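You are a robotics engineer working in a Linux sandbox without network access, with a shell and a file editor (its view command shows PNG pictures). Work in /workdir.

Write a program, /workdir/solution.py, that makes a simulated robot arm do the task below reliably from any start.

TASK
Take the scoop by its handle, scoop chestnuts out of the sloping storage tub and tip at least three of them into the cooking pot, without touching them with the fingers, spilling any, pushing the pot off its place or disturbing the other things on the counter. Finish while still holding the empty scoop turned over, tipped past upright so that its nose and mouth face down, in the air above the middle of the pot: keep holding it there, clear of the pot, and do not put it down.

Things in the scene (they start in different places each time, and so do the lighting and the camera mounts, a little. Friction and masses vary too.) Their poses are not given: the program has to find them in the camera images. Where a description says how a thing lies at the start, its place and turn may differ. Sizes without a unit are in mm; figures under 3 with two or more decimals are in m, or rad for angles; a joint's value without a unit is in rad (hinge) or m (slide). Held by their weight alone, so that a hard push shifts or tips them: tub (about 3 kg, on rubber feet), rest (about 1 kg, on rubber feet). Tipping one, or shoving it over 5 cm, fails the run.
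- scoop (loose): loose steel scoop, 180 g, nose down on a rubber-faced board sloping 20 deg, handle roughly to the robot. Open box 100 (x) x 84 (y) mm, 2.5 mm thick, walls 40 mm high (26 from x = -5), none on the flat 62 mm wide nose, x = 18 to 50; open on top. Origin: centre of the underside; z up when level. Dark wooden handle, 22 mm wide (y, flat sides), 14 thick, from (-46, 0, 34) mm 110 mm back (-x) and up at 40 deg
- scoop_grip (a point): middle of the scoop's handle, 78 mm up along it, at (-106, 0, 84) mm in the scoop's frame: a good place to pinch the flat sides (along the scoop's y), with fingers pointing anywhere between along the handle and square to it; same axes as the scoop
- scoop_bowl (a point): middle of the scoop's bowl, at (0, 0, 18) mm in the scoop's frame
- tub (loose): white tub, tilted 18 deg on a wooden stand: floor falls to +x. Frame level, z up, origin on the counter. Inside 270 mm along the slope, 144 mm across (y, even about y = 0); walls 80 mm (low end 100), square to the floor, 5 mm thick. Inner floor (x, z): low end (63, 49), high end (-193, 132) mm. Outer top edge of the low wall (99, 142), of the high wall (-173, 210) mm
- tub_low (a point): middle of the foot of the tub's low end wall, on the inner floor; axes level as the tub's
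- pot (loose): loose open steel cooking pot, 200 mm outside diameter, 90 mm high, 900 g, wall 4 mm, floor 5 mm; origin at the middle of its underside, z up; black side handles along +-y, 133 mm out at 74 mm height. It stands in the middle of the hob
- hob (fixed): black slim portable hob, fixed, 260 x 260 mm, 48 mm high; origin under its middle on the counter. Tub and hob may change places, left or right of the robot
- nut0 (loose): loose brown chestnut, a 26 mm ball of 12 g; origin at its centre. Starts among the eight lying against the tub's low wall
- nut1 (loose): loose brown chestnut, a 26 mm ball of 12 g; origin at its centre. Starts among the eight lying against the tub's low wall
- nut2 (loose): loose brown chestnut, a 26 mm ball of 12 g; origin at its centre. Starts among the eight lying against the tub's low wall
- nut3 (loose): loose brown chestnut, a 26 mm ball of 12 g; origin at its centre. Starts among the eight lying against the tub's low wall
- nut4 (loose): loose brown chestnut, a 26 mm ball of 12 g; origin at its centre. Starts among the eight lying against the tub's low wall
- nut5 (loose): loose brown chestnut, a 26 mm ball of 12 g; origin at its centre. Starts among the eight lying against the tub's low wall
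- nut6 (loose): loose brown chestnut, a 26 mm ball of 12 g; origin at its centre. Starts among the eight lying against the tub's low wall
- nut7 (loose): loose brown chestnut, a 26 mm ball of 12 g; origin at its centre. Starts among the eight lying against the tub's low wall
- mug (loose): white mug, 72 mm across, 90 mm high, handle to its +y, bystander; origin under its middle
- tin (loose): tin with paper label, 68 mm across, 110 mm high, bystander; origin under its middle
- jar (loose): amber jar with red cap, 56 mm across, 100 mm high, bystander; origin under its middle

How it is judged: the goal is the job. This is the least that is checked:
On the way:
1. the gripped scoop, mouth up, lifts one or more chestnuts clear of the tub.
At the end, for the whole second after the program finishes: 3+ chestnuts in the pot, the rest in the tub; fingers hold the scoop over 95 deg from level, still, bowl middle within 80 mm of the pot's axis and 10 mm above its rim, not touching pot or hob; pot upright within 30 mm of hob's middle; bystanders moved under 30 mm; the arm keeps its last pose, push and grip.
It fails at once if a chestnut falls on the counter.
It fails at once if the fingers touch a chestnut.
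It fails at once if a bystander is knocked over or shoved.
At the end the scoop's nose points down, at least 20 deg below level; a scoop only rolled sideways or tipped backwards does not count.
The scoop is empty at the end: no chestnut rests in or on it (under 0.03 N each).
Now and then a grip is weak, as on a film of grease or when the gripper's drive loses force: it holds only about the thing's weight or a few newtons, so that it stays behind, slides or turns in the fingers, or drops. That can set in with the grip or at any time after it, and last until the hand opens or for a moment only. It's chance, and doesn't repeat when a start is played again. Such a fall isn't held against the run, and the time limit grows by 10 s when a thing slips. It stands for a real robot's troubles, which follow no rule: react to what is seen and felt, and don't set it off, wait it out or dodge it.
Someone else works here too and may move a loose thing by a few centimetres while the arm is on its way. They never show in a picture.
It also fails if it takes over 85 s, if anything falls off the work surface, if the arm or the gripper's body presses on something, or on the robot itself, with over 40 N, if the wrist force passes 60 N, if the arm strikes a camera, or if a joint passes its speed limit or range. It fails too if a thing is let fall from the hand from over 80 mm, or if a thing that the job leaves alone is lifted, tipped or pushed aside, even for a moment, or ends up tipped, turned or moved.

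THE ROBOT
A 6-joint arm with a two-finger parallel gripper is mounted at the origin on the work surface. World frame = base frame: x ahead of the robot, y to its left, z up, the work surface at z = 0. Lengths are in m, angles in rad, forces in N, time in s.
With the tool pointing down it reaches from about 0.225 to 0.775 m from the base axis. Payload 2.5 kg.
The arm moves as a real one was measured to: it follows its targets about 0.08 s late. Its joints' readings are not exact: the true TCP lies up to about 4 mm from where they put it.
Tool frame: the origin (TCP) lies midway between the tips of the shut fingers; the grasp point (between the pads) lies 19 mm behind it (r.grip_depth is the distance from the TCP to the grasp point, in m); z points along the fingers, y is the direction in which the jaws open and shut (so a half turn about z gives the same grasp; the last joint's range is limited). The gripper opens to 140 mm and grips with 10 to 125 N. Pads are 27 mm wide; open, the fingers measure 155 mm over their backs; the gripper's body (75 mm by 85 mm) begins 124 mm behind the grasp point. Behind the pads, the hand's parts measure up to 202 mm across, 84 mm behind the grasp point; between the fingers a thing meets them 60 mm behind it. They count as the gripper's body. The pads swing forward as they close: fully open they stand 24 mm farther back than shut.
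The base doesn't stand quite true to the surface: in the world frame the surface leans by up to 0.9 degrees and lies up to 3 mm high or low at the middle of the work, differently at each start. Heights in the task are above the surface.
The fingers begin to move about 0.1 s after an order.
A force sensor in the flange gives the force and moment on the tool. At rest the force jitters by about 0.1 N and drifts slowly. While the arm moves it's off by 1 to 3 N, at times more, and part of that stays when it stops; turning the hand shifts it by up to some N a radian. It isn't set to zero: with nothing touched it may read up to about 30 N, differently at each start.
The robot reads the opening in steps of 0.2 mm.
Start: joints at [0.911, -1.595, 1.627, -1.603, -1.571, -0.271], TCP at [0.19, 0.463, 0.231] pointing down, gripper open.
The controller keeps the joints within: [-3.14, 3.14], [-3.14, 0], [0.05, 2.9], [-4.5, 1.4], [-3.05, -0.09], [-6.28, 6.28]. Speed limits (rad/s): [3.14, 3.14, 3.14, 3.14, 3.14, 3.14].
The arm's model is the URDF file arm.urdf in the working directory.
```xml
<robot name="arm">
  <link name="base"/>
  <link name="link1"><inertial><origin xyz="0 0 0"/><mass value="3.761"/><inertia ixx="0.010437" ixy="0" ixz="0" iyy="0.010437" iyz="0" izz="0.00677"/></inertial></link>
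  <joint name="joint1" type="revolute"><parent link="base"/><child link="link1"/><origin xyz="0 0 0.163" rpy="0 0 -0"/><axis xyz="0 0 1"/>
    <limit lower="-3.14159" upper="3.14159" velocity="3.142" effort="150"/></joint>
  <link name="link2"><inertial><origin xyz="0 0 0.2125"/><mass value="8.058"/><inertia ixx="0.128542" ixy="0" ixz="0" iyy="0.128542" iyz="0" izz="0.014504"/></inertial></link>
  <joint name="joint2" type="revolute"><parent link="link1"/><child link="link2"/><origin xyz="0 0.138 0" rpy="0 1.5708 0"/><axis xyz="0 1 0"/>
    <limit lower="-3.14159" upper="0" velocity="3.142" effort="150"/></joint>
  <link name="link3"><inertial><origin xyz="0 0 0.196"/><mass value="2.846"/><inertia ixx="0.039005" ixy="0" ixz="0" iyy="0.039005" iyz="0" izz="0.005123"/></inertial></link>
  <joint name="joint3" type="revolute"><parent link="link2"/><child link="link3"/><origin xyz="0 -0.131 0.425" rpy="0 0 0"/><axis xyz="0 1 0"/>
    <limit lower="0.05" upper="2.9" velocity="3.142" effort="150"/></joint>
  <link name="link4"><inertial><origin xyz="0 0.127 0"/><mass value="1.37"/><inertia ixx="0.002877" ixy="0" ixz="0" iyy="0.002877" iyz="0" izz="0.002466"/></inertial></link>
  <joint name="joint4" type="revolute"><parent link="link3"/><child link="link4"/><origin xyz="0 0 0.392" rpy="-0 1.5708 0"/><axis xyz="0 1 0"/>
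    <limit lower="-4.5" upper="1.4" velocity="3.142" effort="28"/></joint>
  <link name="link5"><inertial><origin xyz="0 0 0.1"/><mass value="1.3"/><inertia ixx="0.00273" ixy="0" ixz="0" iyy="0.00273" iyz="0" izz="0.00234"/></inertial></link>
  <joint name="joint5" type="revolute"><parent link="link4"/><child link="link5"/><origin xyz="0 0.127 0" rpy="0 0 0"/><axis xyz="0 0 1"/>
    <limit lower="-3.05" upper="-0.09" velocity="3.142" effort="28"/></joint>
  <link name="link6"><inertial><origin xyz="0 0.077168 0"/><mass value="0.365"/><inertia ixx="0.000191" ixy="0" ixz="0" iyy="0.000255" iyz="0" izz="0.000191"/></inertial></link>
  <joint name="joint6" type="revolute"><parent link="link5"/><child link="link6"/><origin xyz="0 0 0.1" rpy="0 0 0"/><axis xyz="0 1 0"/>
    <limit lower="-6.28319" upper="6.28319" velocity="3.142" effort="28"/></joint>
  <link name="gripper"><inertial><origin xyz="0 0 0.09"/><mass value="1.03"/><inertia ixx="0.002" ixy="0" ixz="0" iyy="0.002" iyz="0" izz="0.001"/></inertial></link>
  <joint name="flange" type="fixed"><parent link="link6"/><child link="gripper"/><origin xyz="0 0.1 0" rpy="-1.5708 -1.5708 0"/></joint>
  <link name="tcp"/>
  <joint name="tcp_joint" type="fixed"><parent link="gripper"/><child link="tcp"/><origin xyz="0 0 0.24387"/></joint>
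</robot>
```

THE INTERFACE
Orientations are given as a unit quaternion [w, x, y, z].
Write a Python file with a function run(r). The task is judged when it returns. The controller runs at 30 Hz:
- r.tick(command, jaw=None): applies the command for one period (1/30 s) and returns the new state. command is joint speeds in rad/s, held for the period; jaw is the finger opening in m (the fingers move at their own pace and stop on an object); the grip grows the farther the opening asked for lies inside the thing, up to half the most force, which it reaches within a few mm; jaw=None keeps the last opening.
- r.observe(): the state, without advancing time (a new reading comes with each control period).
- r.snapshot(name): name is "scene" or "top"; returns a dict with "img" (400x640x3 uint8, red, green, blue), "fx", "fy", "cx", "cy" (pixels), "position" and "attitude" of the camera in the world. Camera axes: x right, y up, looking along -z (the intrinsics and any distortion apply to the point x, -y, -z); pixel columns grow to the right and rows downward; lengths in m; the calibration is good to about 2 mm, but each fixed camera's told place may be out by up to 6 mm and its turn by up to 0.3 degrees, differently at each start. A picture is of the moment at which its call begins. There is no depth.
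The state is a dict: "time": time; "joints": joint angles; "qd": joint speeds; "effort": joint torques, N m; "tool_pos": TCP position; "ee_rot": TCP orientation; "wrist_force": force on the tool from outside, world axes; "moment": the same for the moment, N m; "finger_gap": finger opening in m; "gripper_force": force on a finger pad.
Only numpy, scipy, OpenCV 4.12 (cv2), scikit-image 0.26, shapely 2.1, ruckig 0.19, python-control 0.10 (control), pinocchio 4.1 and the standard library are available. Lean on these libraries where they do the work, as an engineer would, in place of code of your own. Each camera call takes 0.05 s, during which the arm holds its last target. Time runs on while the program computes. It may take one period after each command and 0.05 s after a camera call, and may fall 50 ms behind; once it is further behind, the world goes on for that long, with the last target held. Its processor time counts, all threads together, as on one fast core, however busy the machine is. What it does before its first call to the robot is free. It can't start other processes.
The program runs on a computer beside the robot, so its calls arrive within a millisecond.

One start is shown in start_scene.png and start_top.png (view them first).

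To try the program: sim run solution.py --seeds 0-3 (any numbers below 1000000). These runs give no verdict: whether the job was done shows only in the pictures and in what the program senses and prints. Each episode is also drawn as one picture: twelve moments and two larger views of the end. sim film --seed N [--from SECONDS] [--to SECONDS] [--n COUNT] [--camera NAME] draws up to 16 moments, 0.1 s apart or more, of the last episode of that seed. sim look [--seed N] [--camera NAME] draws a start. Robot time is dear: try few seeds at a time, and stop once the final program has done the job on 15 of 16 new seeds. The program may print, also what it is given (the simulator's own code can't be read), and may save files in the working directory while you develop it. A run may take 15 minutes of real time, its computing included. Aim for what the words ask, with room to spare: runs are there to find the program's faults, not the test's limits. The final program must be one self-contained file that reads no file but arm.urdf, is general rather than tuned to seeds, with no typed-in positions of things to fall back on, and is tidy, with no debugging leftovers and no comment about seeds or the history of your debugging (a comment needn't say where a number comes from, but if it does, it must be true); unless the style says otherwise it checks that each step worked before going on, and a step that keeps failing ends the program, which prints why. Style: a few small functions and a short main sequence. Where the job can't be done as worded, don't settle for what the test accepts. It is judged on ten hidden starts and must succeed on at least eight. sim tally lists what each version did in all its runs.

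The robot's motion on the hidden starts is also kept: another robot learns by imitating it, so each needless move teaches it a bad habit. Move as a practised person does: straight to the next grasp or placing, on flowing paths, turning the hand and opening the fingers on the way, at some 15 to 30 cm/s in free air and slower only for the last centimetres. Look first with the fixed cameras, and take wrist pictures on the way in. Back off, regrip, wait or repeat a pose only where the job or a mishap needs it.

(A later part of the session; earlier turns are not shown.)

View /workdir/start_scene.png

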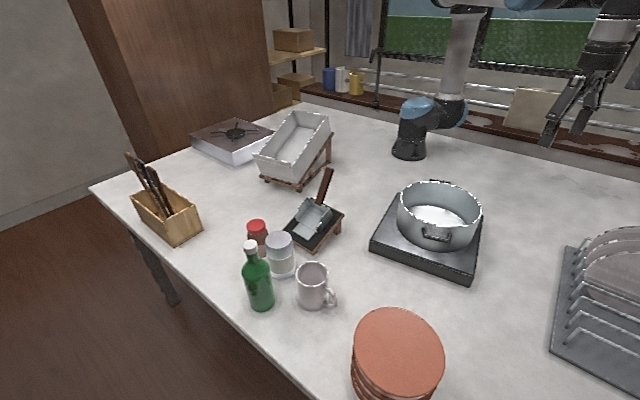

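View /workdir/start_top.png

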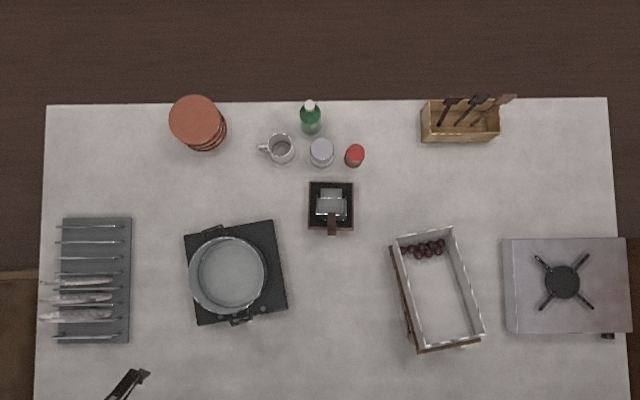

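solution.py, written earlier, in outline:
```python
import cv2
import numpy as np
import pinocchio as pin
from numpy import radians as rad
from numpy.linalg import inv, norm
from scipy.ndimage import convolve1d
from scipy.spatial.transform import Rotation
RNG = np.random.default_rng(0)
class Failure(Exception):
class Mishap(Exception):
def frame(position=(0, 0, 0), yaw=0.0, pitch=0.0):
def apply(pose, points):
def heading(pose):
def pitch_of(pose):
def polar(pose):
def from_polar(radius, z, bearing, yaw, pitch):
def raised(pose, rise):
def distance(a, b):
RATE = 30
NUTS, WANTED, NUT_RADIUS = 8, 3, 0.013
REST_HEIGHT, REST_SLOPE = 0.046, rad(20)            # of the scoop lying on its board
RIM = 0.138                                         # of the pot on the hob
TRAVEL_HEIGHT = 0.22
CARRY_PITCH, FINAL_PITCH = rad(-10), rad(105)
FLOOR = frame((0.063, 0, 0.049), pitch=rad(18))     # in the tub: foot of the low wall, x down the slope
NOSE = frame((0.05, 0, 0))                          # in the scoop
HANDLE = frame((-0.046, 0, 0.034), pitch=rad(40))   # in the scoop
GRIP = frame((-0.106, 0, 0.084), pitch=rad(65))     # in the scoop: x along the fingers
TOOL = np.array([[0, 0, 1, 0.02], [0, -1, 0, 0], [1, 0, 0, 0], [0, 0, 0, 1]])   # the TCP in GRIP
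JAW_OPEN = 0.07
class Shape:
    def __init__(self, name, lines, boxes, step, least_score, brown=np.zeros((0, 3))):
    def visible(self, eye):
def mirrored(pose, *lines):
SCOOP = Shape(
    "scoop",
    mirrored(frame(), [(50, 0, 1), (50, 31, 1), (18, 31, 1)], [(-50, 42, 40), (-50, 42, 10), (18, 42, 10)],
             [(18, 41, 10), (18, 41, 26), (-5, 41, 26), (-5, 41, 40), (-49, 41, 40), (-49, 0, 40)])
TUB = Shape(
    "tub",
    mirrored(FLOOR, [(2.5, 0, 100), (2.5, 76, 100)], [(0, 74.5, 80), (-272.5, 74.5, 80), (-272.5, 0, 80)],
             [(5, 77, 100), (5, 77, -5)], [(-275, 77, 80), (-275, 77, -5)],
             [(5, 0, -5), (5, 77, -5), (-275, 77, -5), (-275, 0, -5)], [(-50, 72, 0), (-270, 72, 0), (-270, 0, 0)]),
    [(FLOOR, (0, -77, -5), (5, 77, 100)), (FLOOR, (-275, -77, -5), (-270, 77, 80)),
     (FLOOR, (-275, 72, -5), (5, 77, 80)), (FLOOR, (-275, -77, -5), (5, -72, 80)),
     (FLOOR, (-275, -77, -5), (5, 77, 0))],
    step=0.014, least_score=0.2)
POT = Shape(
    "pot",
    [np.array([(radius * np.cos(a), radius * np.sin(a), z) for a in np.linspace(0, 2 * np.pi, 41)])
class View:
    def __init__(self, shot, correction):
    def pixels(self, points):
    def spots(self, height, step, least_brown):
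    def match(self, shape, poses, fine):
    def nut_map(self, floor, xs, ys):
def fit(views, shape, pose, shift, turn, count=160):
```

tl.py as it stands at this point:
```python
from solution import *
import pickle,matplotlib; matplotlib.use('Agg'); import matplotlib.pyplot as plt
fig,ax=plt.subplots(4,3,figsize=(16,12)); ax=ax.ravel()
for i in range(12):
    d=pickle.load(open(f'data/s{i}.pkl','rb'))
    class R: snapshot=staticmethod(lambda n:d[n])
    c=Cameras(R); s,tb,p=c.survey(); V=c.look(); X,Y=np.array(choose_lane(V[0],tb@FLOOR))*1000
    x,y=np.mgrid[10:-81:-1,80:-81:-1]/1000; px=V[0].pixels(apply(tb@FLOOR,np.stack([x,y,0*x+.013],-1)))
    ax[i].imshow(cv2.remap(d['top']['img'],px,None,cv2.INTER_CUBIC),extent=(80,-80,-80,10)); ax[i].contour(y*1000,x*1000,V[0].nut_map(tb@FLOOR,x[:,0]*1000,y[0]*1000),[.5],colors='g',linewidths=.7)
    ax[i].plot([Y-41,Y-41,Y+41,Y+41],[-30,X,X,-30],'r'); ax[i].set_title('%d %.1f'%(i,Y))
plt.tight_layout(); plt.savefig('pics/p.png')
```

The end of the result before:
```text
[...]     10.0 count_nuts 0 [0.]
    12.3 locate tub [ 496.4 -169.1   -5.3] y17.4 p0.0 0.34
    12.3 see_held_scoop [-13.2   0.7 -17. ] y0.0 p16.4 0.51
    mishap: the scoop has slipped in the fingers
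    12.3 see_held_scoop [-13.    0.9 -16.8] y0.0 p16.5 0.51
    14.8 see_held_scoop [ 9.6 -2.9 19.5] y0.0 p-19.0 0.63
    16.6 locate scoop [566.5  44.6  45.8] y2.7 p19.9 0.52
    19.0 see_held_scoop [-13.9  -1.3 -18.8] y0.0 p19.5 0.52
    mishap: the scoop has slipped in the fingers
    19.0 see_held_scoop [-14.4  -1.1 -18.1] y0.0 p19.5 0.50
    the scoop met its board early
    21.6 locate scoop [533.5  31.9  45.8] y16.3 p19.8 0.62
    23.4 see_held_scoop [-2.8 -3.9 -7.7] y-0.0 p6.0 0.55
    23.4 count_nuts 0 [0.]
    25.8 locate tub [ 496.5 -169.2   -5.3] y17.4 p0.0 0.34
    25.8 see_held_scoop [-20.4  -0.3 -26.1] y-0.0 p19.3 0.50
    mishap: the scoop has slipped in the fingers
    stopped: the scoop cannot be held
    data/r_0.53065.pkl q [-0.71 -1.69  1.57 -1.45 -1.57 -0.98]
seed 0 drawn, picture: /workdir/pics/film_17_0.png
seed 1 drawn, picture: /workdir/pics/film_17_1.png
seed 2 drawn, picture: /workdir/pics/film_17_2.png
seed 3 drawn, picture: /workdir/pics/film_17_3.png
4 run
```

```bash
cd /workdir; mkdir -p a; cp data/r_* a/; cat > th.py <<'E'
from solution import *
import pickle,glob,sys
np.set_printoptions(suppress=True,precision=2,linewidth=200)
def st(p): return '%s p%.1f'%(np.round(p[:3,3]*1000,1),np.degrees(pitch_of(p)))
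def draw(img,v,poses,h=40,s=400):
    c=np.round(v.pixels(apply(poses[0],[-.03,0,.03])[0])).astype(int); im=cv2.copyMakeBorder(img,200,200,200,200,0)
    o=cv2.resize(im[c[1]+200-h:c[1]+200+h,c[0]+200-h:c[0]+200+h],(s,s),interpolation=cv2.INTER_CUBIC)
    for pose,col in zip(poses,((0,255,0),(255,0,0))):
        for u in (v.pixels(apply(pose,SCOOP.visible(apply(inv(pose),v.eye))[0]))-(c-h)+.5)*s/(2*h)-.5: cv2.circle(o,tuple(int(round(x)) for x in u),1,col,-1)
    return o
T=[]
for f in ('a/r_0.52402.pkl','a/r_0.53065.pkl'):
    log,shots,N=pickle.load(open(f,'rb'))
    for k,exp,got,eyes in N['held']:
        S=shots[k-2:k]; V=[View(s,e-s['position']) for s,e in zip(S,eyes)]
        p,sc=fit(V,SCOOP,exp,(4,4,4),(0,1,0)); m=lambda q,fi:np.array([v.match(SCOOP,q[None],fi)[0] for v in V])
        print('%.1f'%S[0]['time'],'local',st(inv(exp)@p),m(p,1),m(p,0),'got',st(inv(exp)@got),m(got,1),m(got,0))
        if abs(pitch_of(inv(exp)@got))>.15: T.append(np.hstack([draw(s['img'],v,[exp,got]) for s,v in zip(S,V)]))
T=T[::2][:8]
cv2.imwrite('pics/z.png',np.vstack([np.hstack(T[i:i+2]) for i in range(0,8,2)])[...,::-1])
E
python th.py
```

View /workdir/pics/z.png

```text
5.6 local [ 1.6 -2.4  1.4] p3.3 [0.49 0.62] [0.32 0.39] got [-8.1 -2.7 -7.9] p14.6 [0.5  0.62] [0.37 0.39]
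5.7 local [ 1.2 -2.4  1.3] p3.1 [0.48 0.62] [0.31 0.4 ] got [-11.   -2.7 -10.1] p17.3 [0.49 0.61] [0.36 0.4 ]
9.6 local [ -7.   -3.9 -12. ] p7.5 [0.44 0.61] [0.27 0.4 ] got [-22.3  -3.5 -26.8] p25.5 [0.5  0.59] [0.34 0.4 ]
9.7 local [ -6.2  -3.7 -12.3] p5.4 [0.43 0.62] [0.26 0.41] got [-22.6  -3.4 -26.8] p25.6 [0.51 0.59] [0.35 0.4 ]
14.1 local [ 0.5 -2.1 -2. ] p3.4 [0.46 0.6 ] [0.3  0.39] got [ 0.2 -1.9 -1.8] p3.5 [0.46 0.6 ] [0.3  0.39]
16.6 local [-4.4  0.7 -7.4] p7.6 [0.46 0.58] [0.36 0.44] got [-5.3  0.6 -8.3] p9.0 [0.47 0.57] [0.37 0.44]
16.7 local [-6.4  0.6 -9.2] p9.5 [0.47 0.55] [0.38 0.42] got [-5.4  0.6 -8.7] p9.0 [0.48 0.54] [0.38 0.42]
19.2 local [ 3.4 -3.   7.4] p-5.7 [0.63 0.53] [0.45 0.33] got [ 3.4 -2.7  7.5] p-9.0 [0.6  0.55] [0.45 0.34]
23.0 local [ 0.2 -3.7 -2.2] p8.8 [0.47 0.58] [0.34 0.39] got [-10.7  -4.1 -12.1] p18.5 [0.51 0.59] [0.39 0.4 ]
5.9 local [ 2.6 -1.3  0.7] p2.3 [0.51 0.6 ] [0.32 0.44] got [-10.8  -1.4 -12.3] p19.5 [0.59 0.55] [0.4  0.42]
6.0 local [ 3.1 -1.2 -1.4] p2.4 [0.52 0.6 ] [0.33 0.45] got [-11.   -1.3 -12.7] p19.6 [0.6  0.57] [0.41 0.43]
10.0 local [ 2.7 -1.4  1. ] p3.6 [0.52 0.64] [0.33 0.47] got [ 2.7 -1.6  0.7] p3.8 [0.53 0.64] [0.34 0.47]
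12.3 local [-12.9   2.3 -15.5] p16.8 [0.5  0.49] [0.37 0.35] got [-13.2   0.7 -17. ] p16.4 [0.52 0.49] [0.38 0.35]
12.5 local [-2.4  1.3 -7.4] p9.5 [0.43 0.48] [0.33 0.35] got [-13.    0.9 -16.8] p16.5 [0.52 0.49] [0.37 0.35]
14.8 local [ 9.9 -2.8 21.3] p-13.4 [0.68 0.48] [0.51 0.37] got [ 9.6 -2.9 19.5] p-19.0 [0.71 0.55] [0.5  0.38]
19.0 local [ 5.5 -1.9 -2.6] p3.7 [0.34 0.55] [0.21 0.43] got [-13.9  -1.3 -18.8] p19.5 [0.5  0.54] [0.35 0.42]
19.1 local [-12.6  -2.  -16.7] p19.0 [0.48 0.51] [0.35 0.41] got [-14.4  -1.1 -18.1] p19.5 [0.45 0.55] [0.33 0.42]
23.4 local [-3.4 -4.2 -6.5] p1.4 [0.45 0.65] [0.27 0.46] got [-2.8 -3.9 -7.7] p6.0 [0.51 0.59] [0.32 0.45]
25.8 local [ -3.4  -0.4 -12.7] p5.0 [0.36 0.52] [0.24 0.38] got [-20.4  -0.3 -26.1] p19.3 [0.47 0.53] [0.33 0.38]
```

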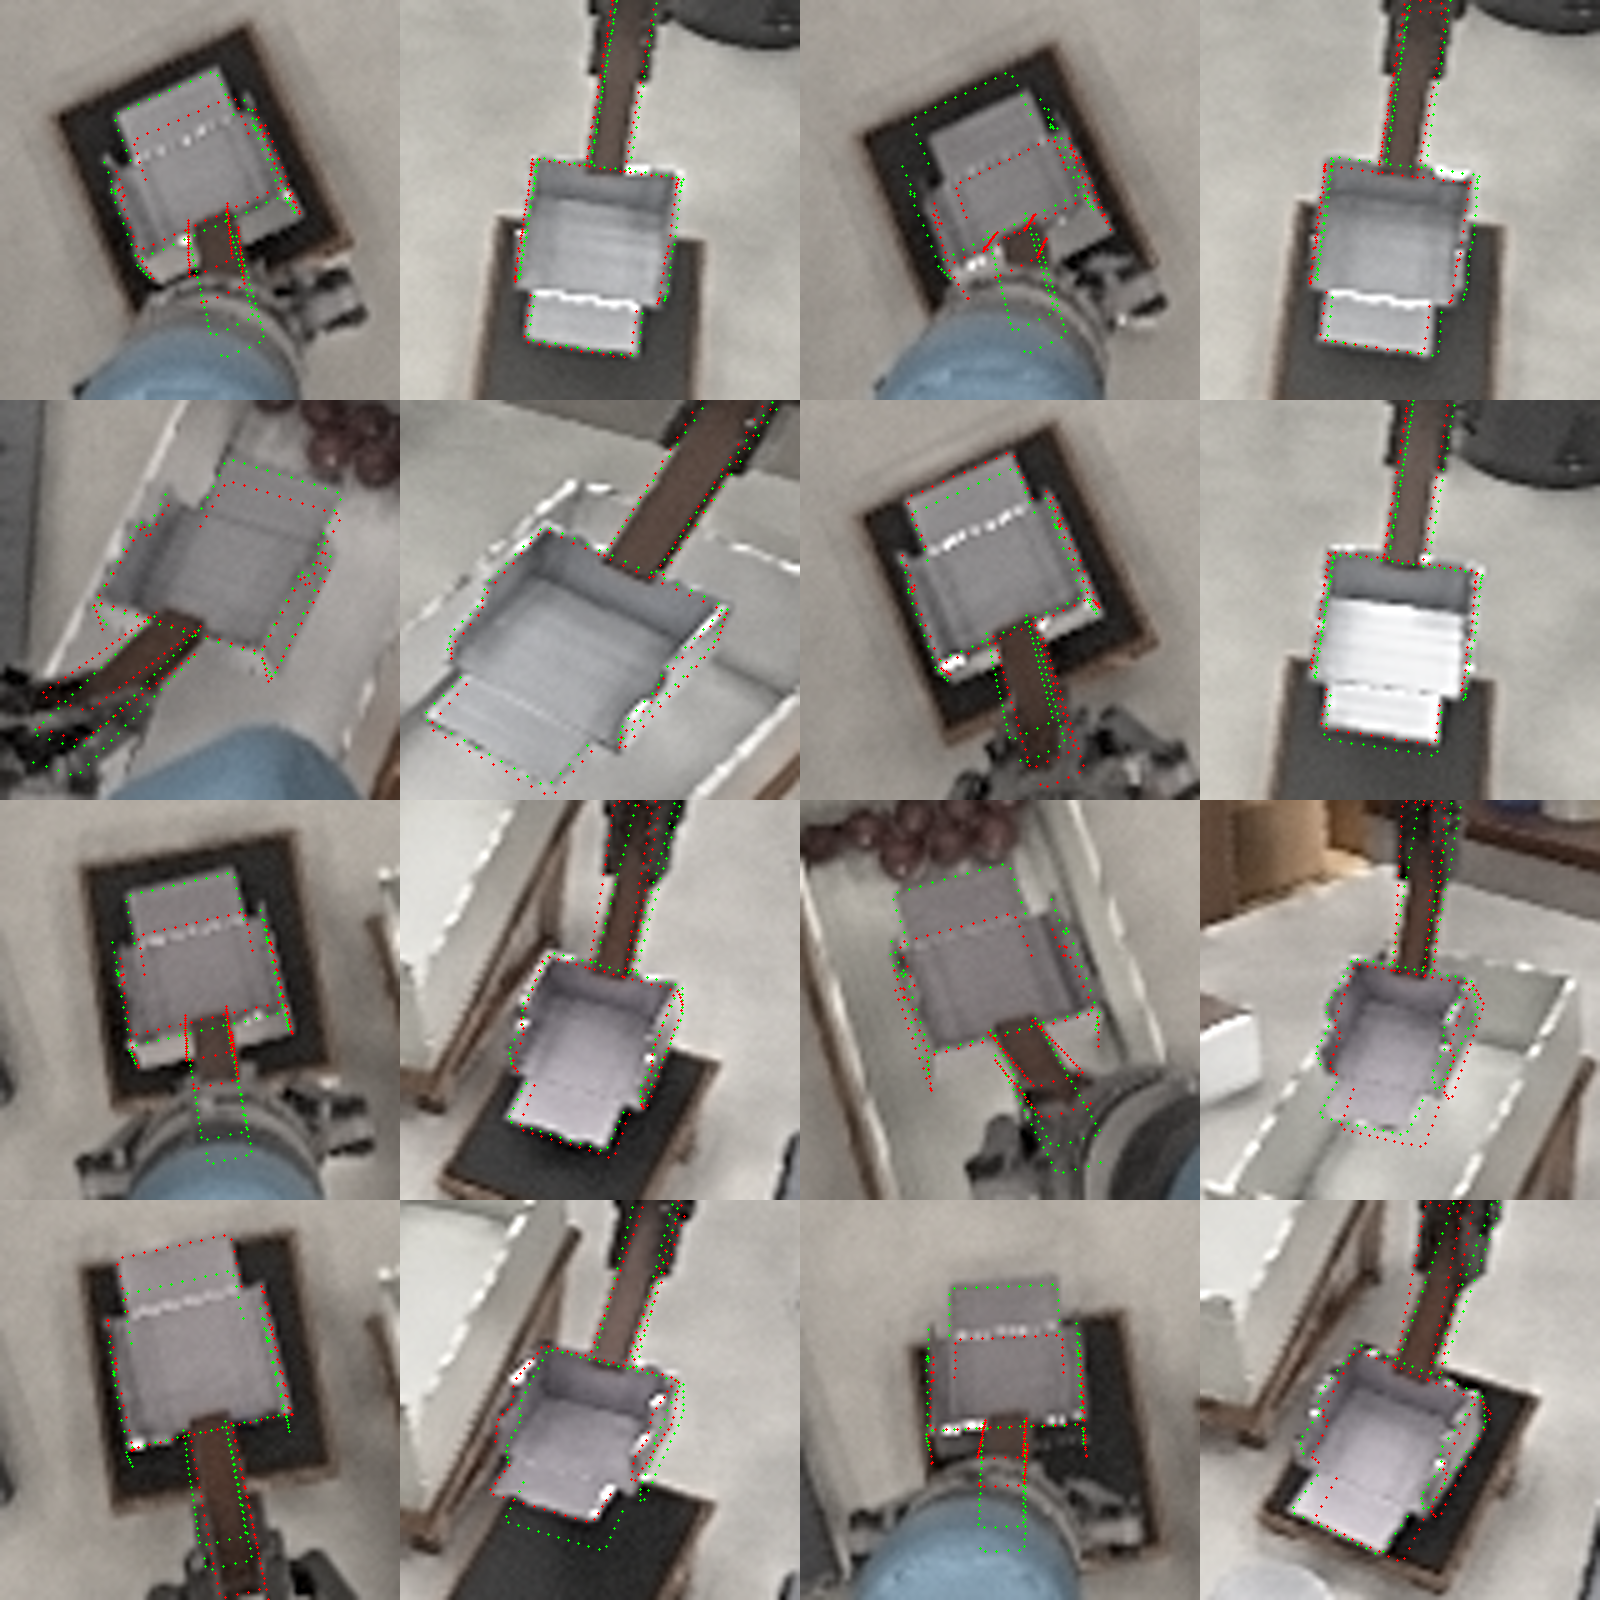

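```bash
cd /workdir; cat > pf.py <<'E'
import pickle,sys,matplotlib; matplotlib.use('Agg'); import matplotlib.pyplot as plt
from solution import *
S=[]
for fn in sys.argv[1:]:
    log,shots,N=pickle.load(open(fn,'rb'))
    g=lambda k:np.array([l[k] for l in log]); t=g('time'); F=N['F']
    T=np.tile(np.eye(4),(len(t),1,1)); T[:,:3,:3]=Rotation.from_quat(g('ee_rot'),scalar_first=True).as_matrix(); T[:,:3,3]=g('tool_pos')
    n=inv(F)@T@inv(N['hold']); k=np.flatnonzero((n[:,2,3]<.03)&(abs(n[:,1,3])<.04)&(t>5))
    for kk in np.split(k,np.flatnonzero(np.diff(k)>1)+1):
        sh=[s for s in shots if s['k']>kk[-1] and s['name']=='top']
        if not sh: continue
        sh=sh[0]; c=View(sh,0).pixels(apply(F,[-.04,0,.08])[0]).astype(int)
        S.append((t[kk],n[kk,:3,3]*1000,(g('wrist_force')@F[:3,:3])[kk],(g('moment')@F[:3,:3])[kk],sh['img'][c[1]-45:c[1]+45,c[0]-50:c[0]+50]))
fig,ax=plt.subplots(4,len(S),figsize=(20,14),squeeze=False)
for i,(t,n,f,m,im) in enumerate(S):
    for a,v in zip(ax[:,i],(n,f-np.median(f[10:25],0),m-np.median(m[10:25],0))): a.plot(t,v,'.-',ms=3); a.grid()
    ax[3,i].imshow(im,interpolation='bicubic')
plt.tight_layout(); plt.savefig('pics/p.png')
E
python pf.py a/r_0.53862.pkl a/r_0.51755.pkl
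```

View /workdir/pics/p.png

View /workdir/pics/film_17_1.png

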